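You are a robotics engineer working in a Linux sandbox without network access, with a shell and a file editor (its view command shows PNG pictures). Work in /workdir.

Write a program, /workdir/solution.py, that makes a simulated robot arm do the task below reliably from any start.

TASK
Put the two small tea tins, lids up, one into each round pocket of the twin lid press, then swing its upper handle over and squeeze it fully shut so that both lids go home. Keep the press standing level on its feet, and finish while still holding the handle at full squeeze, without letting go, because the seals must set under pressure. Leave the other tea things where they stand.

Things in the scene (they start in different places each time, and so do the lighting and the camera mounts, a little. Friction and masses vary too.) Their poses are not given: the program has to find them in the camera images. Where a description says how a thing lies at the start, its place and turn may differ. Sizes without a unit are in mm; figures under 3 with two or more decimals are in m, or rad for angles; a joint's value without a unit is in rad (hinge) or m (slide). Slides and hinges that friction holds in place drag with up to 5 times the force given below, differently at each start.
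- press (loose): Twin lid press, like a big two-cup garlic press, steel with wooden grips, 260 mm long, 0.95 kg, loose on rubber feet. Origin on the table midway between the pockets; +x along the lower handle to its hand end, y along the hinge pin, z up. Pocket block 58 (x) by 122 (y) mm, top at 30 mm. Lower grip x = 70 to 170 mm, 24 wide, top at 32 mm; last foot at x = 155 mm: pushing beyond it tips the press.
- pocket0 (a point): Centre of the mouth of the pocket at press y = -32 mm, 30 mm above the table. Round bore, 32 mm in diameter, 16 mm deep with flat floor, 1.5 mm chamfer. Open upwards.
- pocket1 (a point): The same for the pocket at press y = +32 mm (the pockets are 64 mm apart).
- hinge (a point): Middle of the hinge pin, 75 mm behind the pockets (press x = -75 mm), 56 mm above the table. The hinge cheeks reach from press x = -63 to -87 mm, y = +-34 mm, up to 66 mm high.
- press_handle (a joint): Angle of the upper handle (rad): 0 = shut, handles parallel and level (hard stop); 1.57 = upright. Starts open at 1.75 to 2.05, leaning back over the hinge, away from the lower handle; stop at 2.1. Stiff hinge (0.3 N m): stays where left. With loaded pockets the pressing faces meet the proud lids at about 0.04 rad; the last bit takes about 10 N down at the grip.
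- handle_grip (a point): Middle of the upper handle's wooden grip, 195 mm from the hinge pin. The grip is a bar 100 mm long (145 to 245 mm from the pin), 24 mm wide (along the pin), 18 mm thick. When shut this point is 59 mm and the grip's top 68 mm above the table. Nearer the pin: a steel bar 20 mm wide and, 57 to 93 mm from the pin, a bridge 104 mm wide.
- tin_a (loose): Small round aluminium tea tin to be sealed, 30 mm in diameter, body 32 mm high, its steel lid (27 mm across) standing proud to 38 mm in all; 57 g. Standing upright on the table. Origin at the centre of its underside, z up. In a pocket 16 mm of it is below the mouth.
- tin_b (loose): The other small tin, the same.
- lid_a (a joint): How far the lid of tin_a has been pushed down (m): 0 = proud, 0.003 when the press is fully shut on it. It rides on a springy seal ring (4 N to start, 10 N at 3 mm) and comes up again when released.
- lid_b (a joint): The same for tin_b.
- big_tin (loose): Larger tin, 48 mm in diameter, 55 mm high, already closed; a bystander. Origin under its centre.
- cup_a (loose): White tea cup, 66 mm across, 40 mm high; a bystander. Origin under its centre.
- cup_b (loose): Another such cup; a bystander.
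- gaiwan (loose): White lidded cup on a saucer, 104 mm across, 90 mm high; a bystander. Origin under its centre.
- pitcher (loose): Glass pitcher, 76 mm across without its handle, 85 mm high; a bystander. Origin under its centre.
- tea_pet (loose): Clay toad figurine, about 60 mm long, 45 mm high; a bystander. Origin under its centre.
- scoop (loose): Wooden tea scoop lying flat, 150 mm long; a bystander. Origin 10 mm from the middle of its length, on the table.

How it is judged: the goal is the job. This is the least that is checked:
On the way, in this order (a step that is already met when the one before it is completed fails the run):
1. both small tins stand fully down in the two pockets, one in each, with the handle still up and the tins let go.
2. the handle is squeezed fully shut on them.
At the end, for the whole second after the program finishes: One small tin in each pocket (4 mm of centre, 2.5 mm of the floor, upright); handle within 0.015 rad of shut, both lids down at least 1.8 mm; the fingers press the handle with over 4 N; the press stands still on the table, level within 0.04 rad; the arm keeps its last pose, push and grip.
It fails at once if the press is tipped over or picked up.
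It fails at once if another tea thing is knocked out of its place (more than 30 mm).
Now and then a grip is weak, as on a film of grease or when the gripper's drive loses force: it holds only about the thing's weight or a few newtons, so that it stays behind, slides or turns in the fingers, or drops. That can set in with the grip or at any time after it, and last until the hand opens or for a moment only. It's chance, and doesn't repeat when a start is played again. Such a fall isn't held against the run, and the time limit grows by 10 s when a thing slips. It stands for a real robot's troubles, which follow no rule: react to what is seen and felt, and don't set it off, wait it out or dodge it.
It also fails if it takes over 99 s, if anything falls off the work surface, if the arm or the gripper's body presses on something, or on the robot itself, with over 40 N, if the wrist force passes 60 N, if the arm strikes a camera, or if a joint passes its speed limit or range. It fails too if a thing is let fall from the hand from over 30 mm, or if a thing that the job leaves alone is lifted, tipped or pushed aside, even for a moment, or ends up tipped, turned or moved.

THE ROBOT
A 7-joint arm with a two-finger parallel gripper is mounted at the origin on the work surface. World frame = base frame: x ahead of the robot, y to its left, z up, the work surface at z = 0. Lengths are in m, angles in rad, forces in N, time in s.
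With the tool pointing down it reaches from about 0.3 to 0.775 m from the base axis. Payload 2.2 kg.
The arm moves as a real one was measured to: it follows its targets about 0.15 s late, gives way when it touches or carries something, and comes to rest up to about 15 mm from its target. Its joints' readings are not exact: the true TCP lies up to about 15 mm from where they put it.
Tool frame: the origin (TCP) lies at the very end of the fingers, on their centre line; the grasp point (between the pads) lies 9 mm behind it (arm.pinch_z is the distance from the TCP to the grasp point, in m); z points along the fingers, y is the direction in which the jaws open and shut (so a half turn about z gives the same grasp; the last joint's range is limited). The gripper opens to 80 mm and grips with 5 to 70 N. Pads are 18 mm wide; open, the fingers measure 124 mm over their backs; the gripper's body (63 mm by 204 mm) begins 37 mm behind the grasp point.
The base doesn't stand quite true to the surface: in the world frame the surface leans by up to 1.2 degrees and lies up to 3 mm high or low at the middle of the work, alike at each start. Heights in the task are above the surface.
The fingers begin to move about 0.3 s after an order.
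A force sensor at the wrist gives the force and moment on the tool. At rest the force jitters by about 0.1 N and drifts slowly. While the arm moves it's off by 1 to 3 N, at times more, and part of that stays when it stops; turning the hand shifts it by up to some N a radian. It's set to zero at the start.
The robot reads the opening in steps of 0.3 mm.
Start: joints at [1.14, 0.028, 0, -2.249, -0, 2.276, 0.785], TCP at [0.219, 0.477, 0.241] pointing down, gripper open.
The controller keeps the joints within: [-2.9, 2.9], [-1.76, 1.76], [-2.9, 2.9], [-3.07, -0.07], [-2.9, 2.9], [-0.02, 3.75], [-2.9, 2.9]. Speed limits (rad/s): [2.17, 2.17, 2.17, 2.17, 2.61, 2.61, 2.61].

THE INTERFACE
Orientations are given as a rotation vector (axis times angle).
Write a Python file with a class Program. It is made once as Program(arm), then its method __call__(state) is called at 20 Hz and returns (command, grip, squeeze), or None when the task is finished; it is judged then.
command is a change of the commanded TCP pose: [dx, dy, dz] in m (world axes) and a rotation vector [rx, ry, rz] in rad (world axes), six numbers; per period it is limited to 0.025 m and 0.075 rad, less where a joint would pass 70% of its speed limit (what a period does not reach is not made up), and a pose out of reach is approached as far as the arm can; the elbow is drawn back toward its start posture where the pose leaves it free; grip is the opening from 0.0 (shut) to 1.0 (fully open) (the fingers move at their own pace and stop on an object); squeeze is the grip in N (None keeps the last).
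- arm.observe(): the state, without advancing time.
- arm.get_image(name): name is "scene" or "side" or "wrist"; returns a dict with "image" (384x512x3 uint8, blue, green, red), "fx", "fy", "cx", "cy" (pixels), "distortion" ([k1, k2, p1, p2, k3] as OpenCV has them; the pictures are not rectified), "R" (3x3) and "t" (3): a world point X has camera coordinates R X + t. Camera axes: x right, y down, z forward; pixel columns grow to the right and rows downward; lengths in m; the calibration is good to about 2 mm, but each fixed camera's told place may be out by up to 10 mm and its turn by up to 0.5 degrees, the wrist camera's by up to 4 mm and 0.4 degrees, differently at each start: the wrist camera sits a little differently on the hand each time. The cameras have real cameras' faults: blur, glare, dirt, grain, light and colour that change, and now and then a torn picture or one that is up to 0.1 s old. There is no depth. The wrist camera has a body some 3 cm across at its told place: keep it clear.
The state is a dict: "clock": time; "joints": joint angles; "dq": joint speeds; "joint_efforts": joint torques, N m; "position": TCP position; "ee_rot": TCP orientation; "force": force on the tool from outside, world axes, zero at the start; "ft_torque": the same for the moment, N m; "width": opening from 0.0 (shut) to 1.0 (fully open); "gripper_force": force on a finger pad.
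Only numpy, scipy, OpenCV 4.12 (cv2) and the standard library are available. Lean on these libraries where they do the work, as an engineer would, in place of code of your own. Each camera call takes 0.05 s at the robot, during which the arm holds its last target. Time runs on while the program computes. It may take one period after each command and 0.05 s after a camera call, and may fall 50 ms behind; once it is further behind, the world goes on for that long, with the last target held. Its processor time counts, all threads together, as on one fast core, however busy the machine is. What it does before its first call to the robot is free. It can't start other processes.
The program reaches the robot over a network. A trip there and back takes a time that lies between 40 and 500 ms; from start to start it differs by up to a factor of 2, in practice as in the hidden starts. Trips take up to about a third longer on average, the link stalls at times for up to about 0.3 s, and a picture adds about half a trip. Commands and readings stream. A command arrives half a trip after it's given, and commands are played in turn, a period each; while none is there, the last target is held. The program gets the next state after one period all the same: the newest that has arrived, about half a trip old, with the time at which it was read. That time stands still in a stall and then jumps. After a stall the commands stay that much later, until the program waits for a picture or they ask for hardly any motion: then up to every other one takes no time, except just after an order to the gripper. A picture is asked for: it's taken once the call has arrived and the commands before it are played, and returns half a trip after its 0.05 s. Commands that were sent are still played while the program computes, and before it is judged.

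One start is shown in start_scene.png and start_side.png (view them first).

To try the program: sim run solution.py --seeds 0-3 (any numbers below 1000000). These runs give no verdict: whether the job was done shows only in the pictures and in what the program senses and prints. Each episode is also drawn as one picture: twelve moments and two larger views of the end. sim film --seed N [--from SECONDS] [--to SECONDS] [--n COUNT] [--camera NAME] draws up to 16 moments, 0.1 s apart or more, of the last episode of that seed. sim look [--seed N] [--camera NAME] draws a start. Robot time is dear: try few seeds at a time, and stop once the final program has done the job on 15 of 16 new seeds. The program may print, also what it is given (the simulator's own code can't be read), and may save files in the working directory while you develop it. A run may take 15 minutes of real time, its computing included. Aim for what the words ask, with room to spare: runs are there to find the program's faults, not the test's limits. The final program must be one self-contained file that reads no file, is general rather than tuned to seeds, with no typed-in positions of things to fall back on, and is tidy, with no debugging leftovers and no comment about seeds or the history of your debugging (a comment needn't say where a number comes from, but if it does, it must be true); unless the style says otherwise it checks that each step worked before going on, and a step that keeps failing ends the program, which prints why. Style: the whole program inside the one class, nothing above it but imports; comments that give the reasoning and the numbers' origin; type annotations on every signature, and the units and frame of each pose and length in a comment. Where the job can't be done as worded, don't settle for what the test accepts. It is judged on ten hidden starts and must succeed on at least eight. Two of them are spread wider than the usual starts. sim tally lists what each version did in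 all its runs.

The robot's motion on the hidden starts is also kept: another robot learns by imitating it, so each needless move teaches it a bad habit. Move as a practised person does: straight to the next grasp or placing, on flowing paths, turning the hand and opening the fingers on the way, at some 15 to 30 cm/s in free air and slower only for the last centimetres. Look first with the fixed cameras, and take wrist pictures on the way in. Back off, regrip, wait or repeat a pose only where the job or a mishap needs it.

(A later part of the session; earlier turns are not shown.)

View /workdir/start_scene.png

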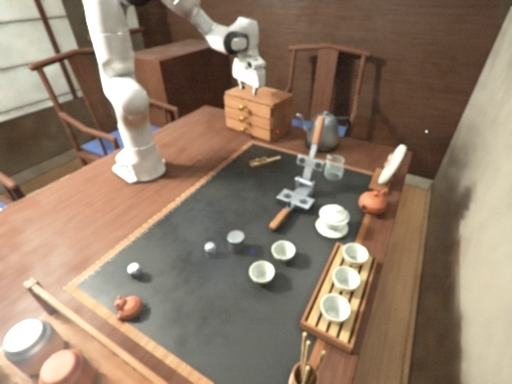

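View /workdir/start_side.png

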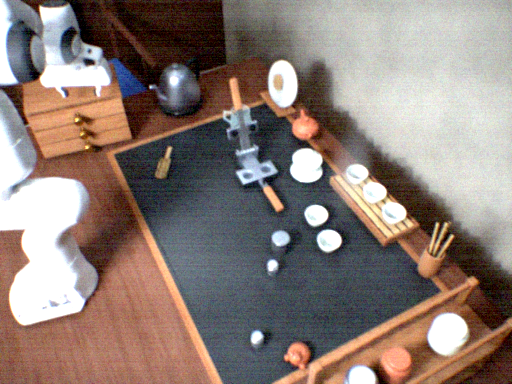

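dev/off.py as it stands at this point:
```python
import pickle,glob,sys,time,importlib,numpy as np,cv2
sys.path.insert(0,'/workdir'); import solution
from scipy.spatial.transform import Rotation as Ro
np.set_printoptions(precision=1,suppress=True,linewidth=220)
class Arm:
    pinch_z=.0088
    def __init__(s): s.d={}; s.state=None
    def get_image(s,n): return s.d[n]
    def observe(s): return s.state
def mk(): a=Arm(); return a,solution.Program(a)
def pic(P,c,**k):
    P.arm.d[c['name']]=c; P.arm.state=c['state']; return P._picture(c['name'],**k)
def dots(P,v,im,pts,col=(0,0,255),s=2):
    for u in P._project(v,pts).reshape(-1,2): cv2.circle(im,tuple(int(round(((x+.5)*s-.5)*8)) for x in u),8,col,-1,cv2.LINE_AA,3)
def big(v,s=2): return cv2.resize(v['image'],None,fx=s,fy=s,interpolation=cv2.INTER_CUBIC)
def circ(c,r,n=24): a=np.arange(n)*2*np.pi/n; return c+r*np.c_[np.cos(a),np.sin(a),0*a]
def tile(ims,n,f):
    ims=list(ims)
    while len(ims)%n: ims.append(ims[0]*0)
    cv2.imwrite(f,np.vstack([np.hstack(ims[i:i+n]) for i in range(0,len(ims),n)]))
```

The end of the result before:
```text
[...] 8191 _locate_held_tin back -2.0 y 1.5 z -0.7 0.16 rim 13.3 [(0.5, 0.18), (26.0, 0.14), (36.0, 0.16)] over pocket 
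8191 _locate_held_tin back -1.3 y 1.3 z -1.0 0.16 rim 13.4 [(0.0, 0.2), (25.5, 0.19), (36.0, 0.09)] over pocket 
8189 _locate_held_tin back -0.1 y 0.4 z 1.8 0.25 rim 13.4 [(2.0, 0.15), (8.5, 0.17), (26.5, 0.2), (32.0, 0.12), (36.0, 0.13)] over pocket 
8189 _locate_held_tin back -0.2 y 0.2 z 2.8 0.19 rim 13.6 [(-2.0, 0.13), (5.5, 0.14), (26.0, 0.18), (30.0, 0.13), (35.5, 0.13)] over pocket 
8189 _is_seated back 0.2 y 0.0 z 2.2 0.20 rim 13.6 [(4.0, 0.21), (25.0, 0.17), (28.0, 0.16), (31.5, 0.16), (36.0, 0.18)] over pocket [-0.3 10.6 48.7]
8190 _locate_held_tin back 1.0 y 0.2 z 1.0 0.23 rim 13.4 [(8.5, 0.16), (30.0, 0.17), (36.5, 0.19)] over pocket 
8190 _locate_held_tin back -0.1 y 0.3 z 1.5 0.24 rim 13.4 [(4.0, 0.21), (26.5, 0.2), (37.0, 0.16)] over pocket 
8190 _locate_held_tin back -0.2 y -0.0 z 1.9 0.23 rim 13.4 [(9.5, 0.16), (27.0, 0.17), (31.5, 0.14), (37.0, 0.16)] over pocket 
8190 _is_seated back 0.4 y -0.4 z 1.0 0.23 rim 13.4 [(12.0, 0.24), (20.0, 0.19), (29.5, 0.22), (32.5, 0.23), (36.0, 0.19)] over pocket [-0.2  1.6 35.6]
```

```bash
cd /workdir; sim film --seed 6 --from 11.2 --to 12.7 --n 16 --camera wrist; python3 - <<'E'
import pickle,numpy as np
np.set_printoptions(precision=2,suppress=True,linewidth=200)
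log,pics,ev=pickle.load(open('data/run_8191.pkl','rb'))
for s,q,tr,ph,pr in log:
    if (s['clock']<4.5 or 23<s['clock']<27) and int(s['clock']*20)%4==0: print('%.2f'%s['clock'],q,s['joints'],s['dq'],tr[:3]*1000)
E
```

```text
picture: /workdir/pics/part_0_6.png
0.00 [0.22 0.48 0.25 1.14 0.  ] [ 1.14  0.03  0.   -2.25 -0.    2.28  0.79] [ 0. -0. -0.  0.  0. -0.  0.] [ 0.05 -0.19 -0.  ]
0.63 [0.22 0.47 0.25 1.14 0.  ] [ 1.14  0.03  0.   -2.25 -0.    2.28  0.79] [0. 0. 0. 0. 0. 0. 0.] [ 0.07 -0.25  0.  ]
0.83 [0.23 0.44 0.25 1.14 0.02] [ 1.14  0.03  0.   -2.25  0.    2.28  0.79] [-0.01 -0.   -0.   -0.02  0.    0.    0.  ] [ 0.09 -0.32  0.01]
1.03 [0.24 0.38 0.25 1.14 0.04] [ 1.13  0.01 -0.01 -2.29  0.    2.28  0.77] [-0.15 -0.28 -0.15 -0.4   0.    0.07 -0.24] [ 0.02 -0.34  0.21]
1.23 [0.26 0.33 0.25 1.14 0.06] [ 1.08 -0.08 -0.05 -2.4  -0.    2.31  0.7 ] [-0.24 -0.62 -0.23 -0.7  -0.02  0.17 -0.41] [-0.17 -0.39  0.39]
1.43 [0.27 0.28 0.25 1.13 0.09] [ 1.03 -0.21 -0.1  -2.54 -0.01  2.34  0.62] [-0.27 -0.65 -0.25 -0.68 -0.1   0.15 -0.41] [-0.4  -0.45  0.51]
1.63 [0.29 0.22 0.25 1.13 0.11] [ 0.97 -0.34 -0.16 -2.67 -0.04  2.36  0.53] [-0.35 -0.58 -0.29 -0.54 -0.16  0.08 -0.48] [-0.57 -0.5   0.6 ]
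1.83 [0.3  0.17 0.25 1.13 0.13] [ 0.89 -0.45 -0.22 -2.76 -0.08  2.37  0.43] [-0.44 -0.52 -0.34 -0.41 -0.21  0.   -0.55] [-0.72 -0.54  0.68]
2.03 [0.31 0.11 0.25 1.13 0.16] [ 0.8  -0.54 -0.29 -2.83 -0.12  2.37  0.31] [-0.49 -0.45 -0.41 -0.3  -0.26  0.   -0.61] [-0.86 -0.57  0.74]
2.23 [0.33 0.06 0.25 1.13 0.18] [ 0.7  -0.62 -0.38 -2.88 -0.18  2.37  0.18] [-0.49 -0.32 -0.49 -0.16 -0.28  0.   -0.67] [-0.99 -0.61  0.78]
2.43 [0.34 0.01 0.25 1.13 0.2 ] [ 0.61 -0.67 -0.49 -2.9  -0.23  2.37  0.04] [-0.43 -0.16 -0.54 -0.   -0.25 -0.   -0.7 ] [-1.12 -0.64  0.8 ]
2.63 [ 0.36 -0.05  0.25  1.12  0.23] [ 0.53 -0.69 -0.6  -2.89 -0.27  2.37 -0.1 ] [-0.35 -0.03 -0.56  0.11 -0.15 -0.   -0.73] [-1.18 -0.66  0.83]
2.83 [ 0.37 -0.1   0.24  1.12  0.25] [ 0.48 -0.69 -0.71 -2.85 -0.29  2.37 -0.25] [-0.21  0.09 -0.57  0.26 -0.    0.   -0.77] [-1.17 -0.66  0.83]
3.03 [ 0.38 -0.15  0.23  1.12  0.27] [ 0.45 -0.65 -0.83 -2.79 -0.28  2.37 -0.4 ] [-0.06  0.34 -0.57  0.38  0.14 -0.   -0.81] [-1.1  -0.63  0.73]
3.23 [ 0.4  -0.2   0.21  1.12  0.3 ] [ 0.45 -0.55 -0.94 -2.7  -0.21  2.37 -0.58] [ 0.07  0.56 -0.58  0.46  0.53 -0.   -1.  ] [-0.91 -0.55  0.62]
3.43 [ 0.41 -0.25  0.19  1.12  0.32] [ 0.51 -0.43 -1.09 -2.6  -0.07  2.37 -0.8 ] [ 0.62  0.73 -0.98  0.53  0.94  0.03 -1.19] [-0.59 -0.44  0.52]
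3.63 [ 0.42 -0.3   0.16  1.12  0.34] [ 0.71 -0.27 -1.35 -2.51  0.15  2.37 -1.04] [ 1.34  0.74 -1.43  0.35  0.85 -0.   -0.86] [-0.23 -0.37  0.57]
3.83 [ 0.43 -0.32  0.12  1.12  0.35] [ 1.   -0.18 -1.63 -2.45  0.21  2.37 -1.1 ] [ 1.44  0.12 -1.43  0.31 -0.06  0.03 -0.  ] [ 0.08 -0.52  0.86]
4.03 [ 0.43 -0.33  0.09  1.12  0.35] [ 1.25 -0.22 -1.91 -2.39  0.08  2.4  -1.07] [ 0.89 -0.6  -1.15  0.19 -0.89  0.22  0.34] [ 0.53 -1.03  1.28]
4.23 [ 0.43 -0.33  0.08  1.12  0.35] [ 1.36 -0.38 -2.06 -2.37 -0.07  2.46 -1.01] [ 0.34 -0.85 -0.48  0.11 -0.64  0.28  0.29] [ 3.59 -6.74  1.8 ]
23.04 [ 0.64 -0.04  0.07  0.65  0.35] [ 2.2  -0.94 -2.34 -1.96 -0.94  2.76  0.57] [-0. -0.  0. -0. -0. -0.  0.] [ 16.77 -48.   -31.17]
23.24 [ 0.63 -0.04  0.12  0.69  0.35] [ 2.19 -0.94 -2.32 -1.96 -0.94  2.76  0.57] [-0.18  0.    0.27 -0.   -0.   -0.   -0.  ] [ 16.39 -48.17 -31.17]
23.44 [ 0.63 -0.03  0.17  0.78  0.35] [ 2.12 -0.92 -2.22 -1.97 -0.92  2.72  0.56] [-0.49  0.21  0.7  -0.1   0.26 -0.45 -0.26] [ 16.08 -48.27 -31.19]
23.64 [ 0.62 -0.03  0.21  0.91  0.35] [ 2.02 -0.86 -2.07 -2.   -0.85  2.61  0.47] [-0.54  0.27  0.71 -0.17  0.42 -0.56 -0.63] [ 15.9  -48.28 -31.21]
23.84 [ 0.61 -0.03  0.25  1.03  0.35] [ 1.92 -0.83 -1.94 -2.03 -0.77  2.5   0.32] [-0.45  0.11  0.62 -0.07  0.37 -0.55 -0.76] [ 15.81 -48.28 -31.22]
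24.04 [ 0.61 -0.03  0.3   1.1   0.35] [ 1.83 -0.82 -1.82 -2.03 -0.7   2.39  0.17] [-0.41  0.04  0.61  0.    0.36 -0.53 -0.71] [ 15.73 -48.28 -31.24]
24.24 [ 0.62 -0.    0.32  1.1   0.23] [ 1.76 -0.8  -1.7  -2.01 -0.62  2.28  0.05] [-0.31  0.09  0.58  0.21  0.39 -0.56 -0.44] [ 15.58 -48.31 -31.24]
24.44 [0.64 0.03 0.33 1.1  0.09] [ 1.77 -0.76 -1.64 -1.94 -0.57  2.17  0.03] [ 0.58  0.31 -0.1   0.41  0.11 -0.56  0.  ] [ 15.51 -48.32 -31.22]
24.64 [ 0.65  0.06  0.33  1.1  -0.05] [ 1.97 -0.7  -1.73 -1.83 -0.57  2.05  0.07] [ 1.25  0.29 -0.71  0.71 -0.02 -0.63  0.3 ] [ 15.52 -48.33 -31.21]
24.84 [ 0.67  0.1   0.33  1.1  -0.19] [ 2.22 -0.67 -1.87 -1.67 -0.61  1.9   0.14] [ 1.22 -0.01 -0.63  0.88 -0.36 -0.87  0.34] [ 15.55 -48.34 -31.18]
25.04 [ 0.69  0.13  0.32  1.1  -0.34] [ 2.47 -0.69 -2.   -1.49 -0.7   1.72  0.19] [ 1.24 -0.25 -0.58  1.01 -0.48 -0.97  0.23] [ 15.58 -48.35 -31.18]
25.24 [ 0.7   0.16  0.32  1.1  -0.45] [ 2.72 -0.77 -2.11 -1.25 -0.8   1.52  0.22] [ 1.22 -0.62 -0.37  1.33 -0.72 -1.04  0.  ] [ 15.6  -48.37 -31.22]
25.44 [ 0.71  0.17  0.31  1.1  -0.52] [ 2.87 -0.93 -2.   -1.05 -1.06  1.3   0.23] [ 0.3  -0.92  1.25  0.63 -1.59 -1.02  0.14] [ 15.65 -48.42 -31.31]
25.64 [ 0.71  0.17  0.3   1.1  -0.53] [ 2.89 -1.12 -1.72 -0.97 -1.37  1.12  0.25] [-0.   -0.85  1.18  0.24 -1.25 -0.7   0.07] [ 17.36 -47.51 -31.15]
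26.00 [ 0.7   0.16  0.28  1.1  -0.53] [ 2.89 -1.24 -1.61 -0.93 -1.49  1.07  0.26] [ 0.    0.    0.1   0.01 -0.04 -0.08  0.02] [ 23.16 -44.46 -34.48]
26.20 [ 0.69  0.14  0.26  1.1  -0.53] [ 2.88 -1.24 -1.6  -0.93 -1.5   1.05  0.27] [-0.09 -0.11 -0.   -0.06 -0.02 -0.07  0.07] [ 25.6  -43.72 -36.73]
26.40 [ 0.69  0.13  0.25  1.1  -0.53] [ 2.84 -1.28 -1.6  -0.98 -1.5   1.04  0.29] [-0.31 -0.16 -0.   -0.38  0.    0.    0.15] [ 27.12 -42.91 -37.93]
26.60 [ 0.69  0.13  0.25  1.1  -0.53] [ 2.78 -1.3  -1.6  -1.06 -1.5   1.04  0.32] [-0.23 -0.07 -0.   -0.34  0.    0.01  0.13] [ 28.95 -41.47 -39.3 ]
26.80 [ 0.69  0.13  0.25  1.1  -0.53] [ 2.76 -1.31 -1.6  -1.1  -1.5   1.05  0.34] [ 0.01 -0.    0.   -0.04 -0.01  0.02  0.02] [ 34.04 -37.42 -41.03]
```

View /workdir/pics/part_0_6.png

```bash
cd /workdir; cat > dev/kin.py <<'E'
from off import *
np.set_printoptions(precision=2)
DH=[(0,.333,0),(0,0,-np.pi/2),(0,.316,np.pi/2),(.0825,0,np.pi/2),(-.0825,.384,-np.pi/2),(0,0,np.pi/2),(.088,0,np.pi/2)]
Q0=np.array([1.14,.028,0,-2.249,0,2.276,.785]); VM=np.array([2.17]*4+[2.61]*3)
LO=np.array([-2.9,-1.76,-2.9,-3.07,-2.9,-.02,-2.9]);HI=np.array([2.9,1.76,2.9,-.07,2.9,3.75,2.9])
def fk(q):
    T=np.eye(4);o=[];z=[]
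    for (a,d,al),t in zip(DH,q):
        c,s,ca,sa=np.cos(t),np.sin(t),np.cos(al),np.sin(al)
        T=T@np.array([[c,-s,0,a],[s*ca,c*ca,-sa,-sa*d],[s*sa,c*sa,ca,ca*d],[0,0,0,1]]);o.append(T[:3,3]);z.append(T[:3,2])
    p=T[:3,3]+T[:3,2]*(.107+.1122); c=np.sqrt(.5); R=T[:3,:3]@np.array([[c,c,0],[-c,c,0],[0,0,1]])
    o,z=np.array(o),np.array(z)
    return p,R,np.r_[np.cross(z,p-o).T,z.T],o
def step(q,p,R,k):
    q0=q
    for it in range(3):
        pp,RR,J,_=fk(q); e=np.r_[p-pp,Ro.from_matrix(R@RR.T).as_rotvec()]
        Ji=J.T@np.linalg.inv(J@J.T+1e-4*np.eye(6)); q=q+Ji@e
        if it==0: q=q+k*(np.eye(7)-np.linalg.pinv(J)@J)@(Q0-q)
    return q
if __name__=='__main__':
  a,P=mk()
  for r in sys.argv[1:]:
    log,pics,ev=pickle.load(open('data/run_%s.pkl'%r,'rb'))
    print(fk(log[0][0]['joints'])[0]-log[0][0]['position'])
    res={}
    for k in(0,.002,.005,.01,.02,.05):
        q=Q0.copy(); res[k]=[]
        for s,pose,tr,ph,pr in log:
            q=step(q,s['position'],Ro.from_rotvec(s['ee_rot']).as_matrix(),k); res[k].append(q)
        print(k,np.abs(np.array(res[k])-[l[0]['joints'] for l in log]).mean(0))
    for i in range(0,len(log),25): print('%.1f'%log[i][0]['clock'],log[i][0]['position'],log[i][0]['joints'],res[0][i][[0,2]],res[.01][i][[0,2]],res[.05][i][[0,2]])
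E
python3 dev/kin.py 8190 8189 8191
```

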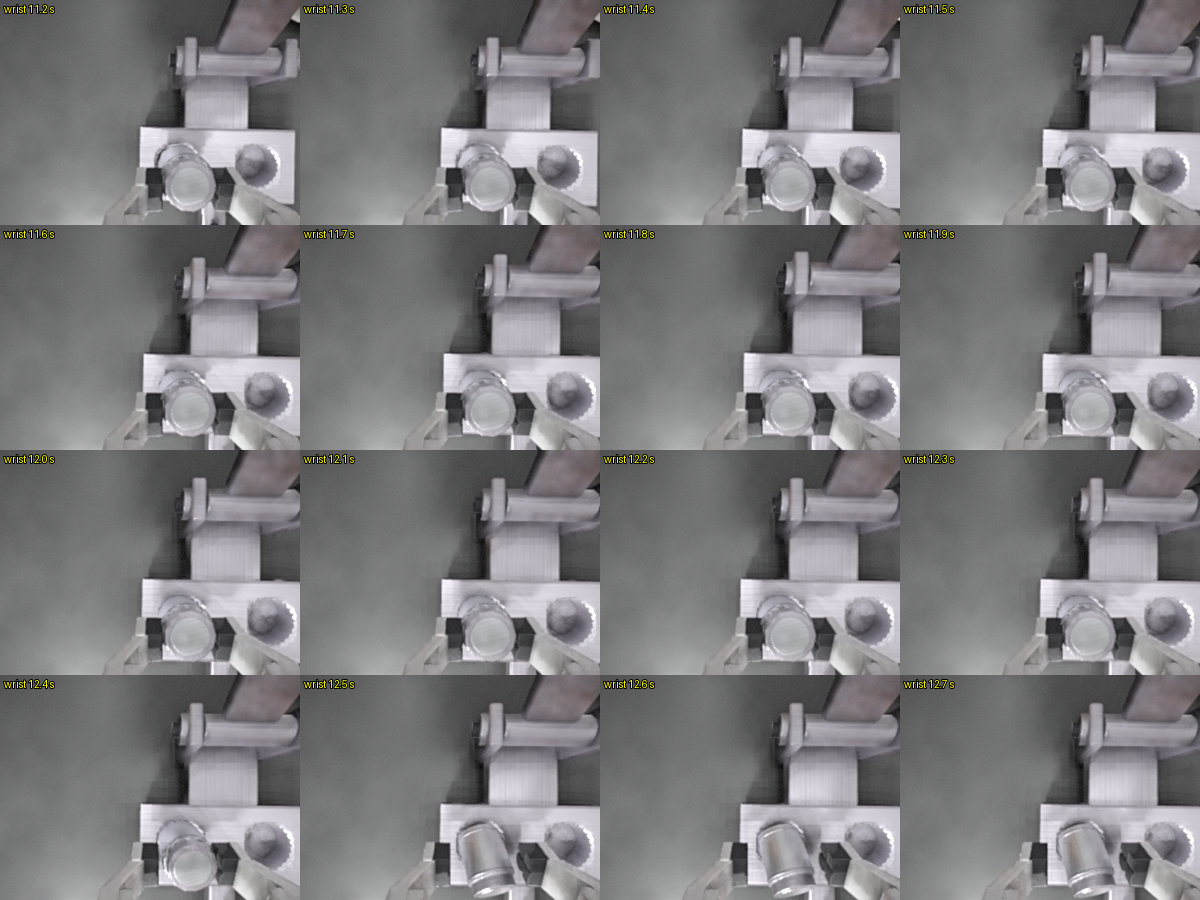

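```text
[ 0. -0.  0.]
0 [2.25 1.15 2.26 0.01 0.67 0.03 0.45]
0.002 [2.13 1.26 2.13 0.02 0.93 0.07 0.62]
0.005 [2.05 1.36 2.04 0.04 1.1  0.13 0.72]
0.01 [2.01 1.42 1.99 0.05 1.19 0.17 0.77]
0.02 [1.99 1.45 1.96 0.05 1.24 0.19 0.79]
0.05 [1.98 1.47 1.94 0.05 1.27 0.2  0.8 ]
0.0 [0.22 0.48 0.24] [ 1.14  0.03  0.   -2.25  0.    2.28  0.79] [ 1.14 -0.  ] [ 1.14 -0.  ] [ 1.14 -0.  ]
1.8 [0.31 0.25 0.24] [ 0.89 -0.37 -0.24 -2.69 -0.06  2.38  0.37] [ 0.91 -0.26] [ 0.91 -0.26] [ 0.92 -0.27]
3.1 [ 0.42 -0.07  0.22] [ 0.53 -0.32 -0.8  -2.64  0.04  2.45 -0.64] [ 0.72 -1.  ] [ 0.72 -1.01] [ 0.73 -1.01]
4.3 [ 0.52 -0.33  0.1 ] [-0.16  0.65 -0.53 -1.83  0.78  2.16 -1.52] [ 1.77 -2.34] [ 1.7  -2.26] [ 1.57 -2.08]
5.9 [ 0.55 -0.32  0.02] [-0.44  0.77 -0.18 -1.74  0.66  2.3  -1.48] [ 1.88 -2.42] [ 1.73 -2.24] [ 1.61 -2.05]
7.2 [ 0.55 -0.32  0.03] [-0.58  0.74 -0.02 -1.77  0.53  2.36 -1.39] [ 1.87 -2.42] [ 1.68 -2.17] [ 1.59 -2.03]
8.4 [ 0.56 -0.25  0.12] [-0.61  0.49  0.11 -1.95  0.44  2.36 -1.23] [ 1.81 -2.27] [ 1.58 -1.97] [ 1.54 -1.89]
9.7 [0.53 0.1  0.13] [-0.19  0.25  0.33 -2.34  0.5   2.68 -0.72] [ 2.22 -2.13] [ 1.97 -1.91] [ 1.95 -1.89]
11.1 [0.55 0.19 0.07] [-0.01  0.5   0.32 -2.21  0.47  2.86 -0.57] [ 2.68 -2.45] [ 2.36 -2.16] [ 2.3 -2.1]
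12.3 [0.56 0.19 0.07] [-0.01  0.51  0.32 -2.2   0.45  2.87 -0.55] [ 2.69 -2.46] [ 2.34 -2.14] [ 2.28 -2.06]
13.6 [0.56 0.19 0.05] [-0.03  0.55  0.34 -2.19  0.43  2.91 -0.55] [ 2.73 -2.5 ] [ 2.35 -2.15] [ 2.28 -2.08]
15.0 [ 0.54 -0.03  0.13] [-0.42  0.26  0.33 -2.32  0.51  2.65 -0.9 ] [ 1.98 -2.12] [ 1.69 -1.86] [ 1.69 -1.85]
16.2 [ 0.49 -0.36  0.12] [-0.78  0.48  0.07 -1.93  0.41  2.3  -1.35] [ 1.62 -2.27] [ 1.35 -1.91] [ 1.36 -1.93]
17.6 [ 0.5  -0.4   0.03] [-0.84  0.78  0.1  -1.7   0.36  2.3  -1.41] [ 1.75 -2.42] [ 1.5  -2.05] [ 1.48 -2.03]
18.9 [ 0.5  -0.41  0.03] [-0.87  0.78  0.13 -1.69  0.33  2.31 -1.41] [ 1.75 -2.42] [ 1.49 -2.04] [ 1.48 -2.01]
20.1 [ 0.55 -0.16  0.14] [-0.65  0.37  0.3  -2.11  0.38  2.42 -1.07] [ 1.83 -2.17] [ 1.57 -1.84] [ 1.57 -1.85]
21.5 [0.6  0.13 0.08] [-0.15  0.54  0.34 -2.09  0.35  2.75 -0.58] [ 2.53 -2.39] [ 2.22 -2.06] [ 2.24 -2.08]
22.8 [0.62 0.16 0.06] [-0.08  0.62  0.31 -2.01  0.33  2.77 -0.52] [ 2.65 -2.45] [ 2.32 -2.09] [ 2.31 -2.07]
24.0 [0.62 0.16 0.05] [-0.07  0.65  0.31 -2.01  0.33  2.8  -0.52] [ 2.67 -2.48] [ 2.33 -2.11] [ 2.31 -2.08]
25.4 [0.61 0.16 0.06] [-0.07  0.6   0.32 -2.04  0.33  2.8  -0.52] [ 2.65 -2.46] [ 2.31 -2.07] [ 2.29 -2.05]
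26.7 [0.62 0.16 0.05] [-0.07  0.66  0.31 -2.    0.33  2.8  -0.52] [ 2.67 -2.48] [ 2.32 -2.09] [ 2.31 -2.07]
[ 0. -0.  0.]
0 [0.11 0.13 0.15 0.02 0.22 0.08 0.13]
0.002 [0.03 0.04 0.04 0.01 0.07 0.03 0.04]
0.005 [0.06 0.09 0.08 0.02 0.15 0.06 0.08]
0.01 [0.09 0.13 0.12 0.02 0.21 0.1  0.11]
0.02 [0.1  0.16 0.14 0.02 0.24 0.11 0.13]
0.05 [0.11 0.17 0.15 0.03 0.26 0.12 0.14]
0.0 [0.22 0.48 0.24] [ 1.14  0.03  0.   -2.25  0.    2.28  0.79] [ 1.14 -0.  ] [ 1.14 -0.  ] [ 1.14 -0.  ]
2.0 [0.26 0.25 0.24] [ 0.93 -0.49 -0.2  -2.8  -0.07  2.36  0.38] [ 0.95 -0.22] [ 0.95 -0.22] [ 0.96 -0.23]
3.2 [ 0.3  -0.08  0.2 ] [ 0.41 -0.78 -0.98 -2.91 -0.45  2.32 -0.62] [ 0.42 -0.99] [ 0.42 -0.99] [ 0.41 -0.98]
4.7 [ 0.33 -0.25  0.07] [ 1.22 -0.57 -2.07 -2.5  -0.4   2.49 -1.17] [ 1.14 -2.01] [ 1.12 -2.  ] [ 1.07 -1.96]
6.0 [ 0.34 -0.25  0.02] [ 1.37 -0.7  -2.25 -2.45 -0.56  2.59 -1.07] [ 1.31 -2.2 ] [ 1.24 -2.15] [ 1.14 -2.07]
7.2 [ 0.35 -0.25  0.02] [ 1.36 -0.71 -2.23 -2.45 -0.59  2.59 -1.04] [ 1.31 -2.2 ] [ 1.21 -2.12] [ 1.13 -2.06]
8.5 [0.48 0.   0.14] [ 1.69 -0.49 -1.83 -2.49 -0.22  2.6  -0.65] [ 1.65 -1.81] [ 1.6  -1.78] [ 1.59 -1.77]
9.9 [0.57 0.17 0.07] [ 2.5  -0.74 -2.31 -2.13 -0.46  2.7  -0.2 ] [ 2.48 -2.29] [ 2.35 -2.16] [ 2.27 -2.07]
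11.2 [0.57 0.18 0.06] [ 2.53 -0.79 -2.31 -2.1  -0.55  2.71 -0.13] [ 2.54 -2.33] [ 2.37 -2.15] [ 2.28 -2.04]
12.4 [0.57 0.18 0.04] [ 2.51 -0.85 -2.31 -2.09 -0.61  2.72 -0.1 ] [ 2.54 -2.34] [ 2.34 -2.14] [ 2.28 -2.06]
13.9 [0.57 0.19 0.05] [ 2.5  -0.87 -2.29 -2.08 -0.64  2.73 -0.09] [ 2.55 -2.34] [ 2.33 -2.11] [ 2.28 -2.05]
15.2 [ 0.59 -0.13  0.15] [ 1.84 -0.8  -2.04 -2.   -0.51  2.33 -0.57] [ 1.9  -2.12] [ 1.73 -1.88] [ 1.72 -1.87]
16.6 [ 0.61 -0.38  0.07] [ 1.91 -1.22 -2.19 -1.25 -0.59  1.97 -0.97] [ 1.97 -2.32] [ 1.84 -2.01] [ 1.82 -1.95]
17.9 [ 0.61 -0.37  0.02] [ 1.93 -1.32 -2.19 -1.22 -0.69  1.98 -0.97] [ 2.02 -2.37] [ 1.87 -2.03] [ 1.84 -1.95]
19.1 [ 0.61 -0.37  0.02] [ 1.92 -1.34 -2.16 -1.21 -0.72  1.98 -0.97] [ 2.02 -2.36] [ 1.86 -1.99] [ 1.84 -1.93]
20.4 [ 0.62 -0.09  0.14] [ 1.86 -0.97 -1.97 -1.94 -0.71  2.33 -0.25] [ 2.   -2.15] [ 1.79 -1.84] [ 1.8  -1.85]
21.8 [0.62 0.14 0.07] [ 2.44 -0.85 -2.29 -2.02 -0.84  2.72  0.47] [ 2.63 -2.47] [ 2.28 -2.09] [ 2.29 -2.11]
23.1 [0.63 0.18 0.07] [ 2.54 -0.9  -2.31 -1.93 -0.88  2.72  0.55] [ 2.73 -2.51] [ 2.38 -2.1 ] [ 2.36 -2.08]
24.3 [0.63 0.18 0.05] [ 2.54 -0.95 -2.3  -1.91 -0.92  2.7   0.57] [ 2.75 -2.53] [ 2.39 -2.11] [ 2.37 -2.08]
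25.8 [0.63 0.18 0.04] [ 2.54 -0.99 -2.31 -1.89 -0.97  2.7   0.6 ] [ 2.77 -2.56] [ 2.4  -2.12] [ 2.38 -2.09]
27.0 [0.62 0.17 0.26] [ 2.17 -0.83 -1.77 -1.94 -0.68  2.27  0.16] [ 2.33 -2.02] [ 2.14 -1.67] [ 2.15 -1.69]
28.6 [0.63 0.29 0.32] [ 2.88 -0.88 -1.92 -1.26 -0.9   1.5   0.22] [ 3.02 -2.25] [ 2.88 -1.92] [ 2.87 -1.89]
29.8 [0.62 0.29 0.25] [ 2.84 -0.96 -1.92 -1.37 -0.95  1.57  0.28] [ 3.   -2.27] [ 2.83 -1.9 ] [ 2.82 -1.84]
31.1 [0.62 0.27 0.26] [ 2.73 -0.94 -1.87 -1.46 -0.96  1.63  0.29] [ 2.91 -2.25] [ 2.73 -1.84] [ 2.72 -1.81]
32.3 [0.59 0.11 0.22] [ 2.18 -0.84 -1.78 -1.92 -0.9   1.97  0.15] [ 2.4  -2.13] [ 2.16 -1.72] [ 2.18 -1.77]
33.5 [0.58 0.03 0.09] [ 2.15 -0.85 -2.06 -2.05 -1.01  2.25  0.08] [ 2.38 -2.33] [ 2.08 -1.94] [ 2.1  -1.98]
[ 0. -0. -0.]
0 [0.13 0.19 0.25 0.03 0.31 0.14 0.14]
0.002 [0.04 0.09 0.11 0.01 0.13 0.06 0.04]
0.005 [0.06 0.12 0.13 0.01 0.18 0.08 0.08]
0.01 [0.08 0.14 0.15 0.02 0.23 0.11 0.1 ]
0.02 [0.09 0.16 0.16 0.02 0.25 0.12 0.12]
0.05 [0.1  0.18 0.17 0.02 0.27 0.13 0.13]
0.0 [0.22 0.48 0.24] [ 1.14  0.03  0.   -2.25 -0.    2.28  0.79] [ 1.14 -0.  ] [ 1.14 -0.  ] [ 1.14 -0.  ]
1.8 [0.29 0.24 0.24] [ 0.89 -0.45 -0.22 -2.76 -0.08  2.37  0.43] [ 0.92 -0.24] [ 0.92 -0.24] [ 0.92 -0.25]
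3.1 [ 0.36 -0.09  0.24] [ 0.45 -0.63 -0.85 -2.77 -0.27  2.37 -0.44] [ 0.51 -0.92] [ 0.51 -0.92] [ 0.5  -0.92]
4.5 [ 0.41 -0.28  0.11] [ 1.4  -0.53 -2.12 -2.33 -0.18  2.49 -0.96] [ 1.29 -2.02] [ 1.27 -2.  ] [ 1.23 -1.96]
5.8 [ 0.43 -0.32  0.04] [ 1.53 -0.79 -2.29 -2.16 -0.45  2.54 -0.83] [ 1.49 -2.26] [ 1.42 -2.19] [ 1.31 -2.07]
7.0 [ 0.44 -0.32  0.02] [ 1.54 -0.86 -2.31 -2.12 -0.55  2.54 -0.77] [ 1.54 -2.31] [ 1.42 -2.19] [ 1.32 -2.09]
8.2 [ 0.52 -0.13  0.14] [ 1.6  -0.68 -1.95 -2.28 -0.44  2.51 -0.43] [ 1.63 -1.98] [ 1.53 -1.87] [ 1.5  -1.84]
9.7 [ 0.58 -0.    0.06] [ 2.15 -0.78 -2.28 -2.16 -0.58  2.71 -0.11] [ 2.19 -2.31] [ 2.02 -2.15] [ 1.96 -2.08]
10.9 [ 0.58 -0.01  0.06] [ 2.15 -0.8  -2.28 -2.15 -0.61  2.72 -0.09] [ 2.2  -2.33] [ 2.   -2.14] [ 1.94 -2.06]
12.2 [ 0.58 -0.    0.04] [ 2.15 -0.84 -2.3  -2.15 -0.65  2.75 -0.08] [ 2.21 -2.35] [ 1.99 -2.14] [ 1.94 -2.08]
13.6 [ 0.58 -0.13  0.13] [ 1.79 -0.75 -2.06 -2.12 -0.55  2.53 -0.26] [ 1.86 -2.13] [ 1.68 -1.92] [ 1.66 -1.89]
15.0 [ 0.57 -0.39  0.07] [ 1.72 -1.13 -2.19 -1.53 -0.58  2.19 -0.7 ] [ 1.8 -2.3] [ 1.64 -2.03] [ 1.63 -1.99]
16.2 [ 0.57 -0.39  0.02] [ 1.76 -1.22 -2.22 -1.48 -0.66  2.19 -0.7 ] [ 1.85 -2.36] [ 1.68 -2.07] [ 1.66 -2.01]
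17.5 [ 0.58 -0.39  0.05] [ 1.74 -1.21 -2.17 -1.48 -0.68  2.2  -0.7 ] [ 1.84 -2.33] [ 1.67 -2.01] [ 1.65 -1.97]
18.7 [ 0.62 -0.09  0.12] [ 1.92 -0.83 -2.11 -2.06 -0.69  2.6   0.2 ] [ 2.07 -2.26] [ 1.81 -1.97] [ 1.82 -1.98]
20.3 [ 0.64 -0.04  0.06] [ 2.22 -0.87 -2.35 -1.98 -0.85  2.75  0.52] [ 2.41 -2.53] [ 2.07 -2.17] [ 2.04 -2.13]
21.5 [ 0.64 -0.03  0.05] [ 2.21 -0.89 -2.33 -1.98 -0.89  2.75  0.55] [ 2.42 -2.54] [ 2.06 -2.16] [ 2.02 -2.11]
22.9 [ 0.64 -0.03  0.04] [ 2.2  -0.94 -2.34 -1.96 -0.94  2.76  0.57] [ 2.42 -2.55] [ 2.06 -2.16] [ 2.03 -2.12]
24.2 [ 0.62 -0.02  0.26] [ 1.78 -0.81 -1.73 -2.02 -0.64  2.31  0.08] [ 1.89 -1.91] [ 1.76 -1.65] [ 1.76 -1.67]
25.4 [0.68 0.15 0.32] [ 2.87 -0.93 -2.   -1.05 -1.06  1.3   0.23] [ 2.99 -2.34] [ 2.89 -2.06] [ 2.87 -1.99]
26.9 [0.67 0.12 0.24] [ 2.76 -1.31 -1.6  -1.1  -1.5   1.05  0.34] [ 2.97 -2.39] [ 2.83 -2.03] [ 2.8  -1.91]
28.1 [0.69 0.13 0.24] [ 2.88 -1.34 -1.59 -0.94 -1.62  1.    0.31] [ 3.08 -2.44] [ 2.94 -2.04] [ 2.92 -1.94]
29.4 [0.68 0.13 0.24] [ 2.85 -1.35 -1.57 -0.98 -1.6   1.    0.3 ] [ 3.05 -2.42] [ 2.9  -1.98] [ 2.89 -1.91]
30.6 [0.63 0.01 0.26] [ 2.08 -1.23 -1.5  -1.73 -1.24  1.53  0.38] [ 2.29 -2.11] [ 2.07 -1.64] [ 2.08 -1.7 ]
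31.9 [ 0.56 -0.11  0.18] [ 1.71 -1.03 -1.7  -2.03 -1.13  1.91  0.2 ] [ 1.98 -2.14] [ 1.71 -1.72] [ 1.76 -1.84]
33.1 [ 0.54 -0.16  0.07] [ 1.77 -0.97 -2.01 -2.07 -1.16  2.2   0.14] [ 2.06 -2.36] [ 1.73 -1.96] [ 1.78 -2.04]
34.4 [ 0.54 -0.16  0.05] [ 1.81 -0.94 -2.08 -2.07 -1.16  2.25  0.13] [ 2.08 -2.39] [ 1.76 -2.01] [ 1.79 -2.05]
```

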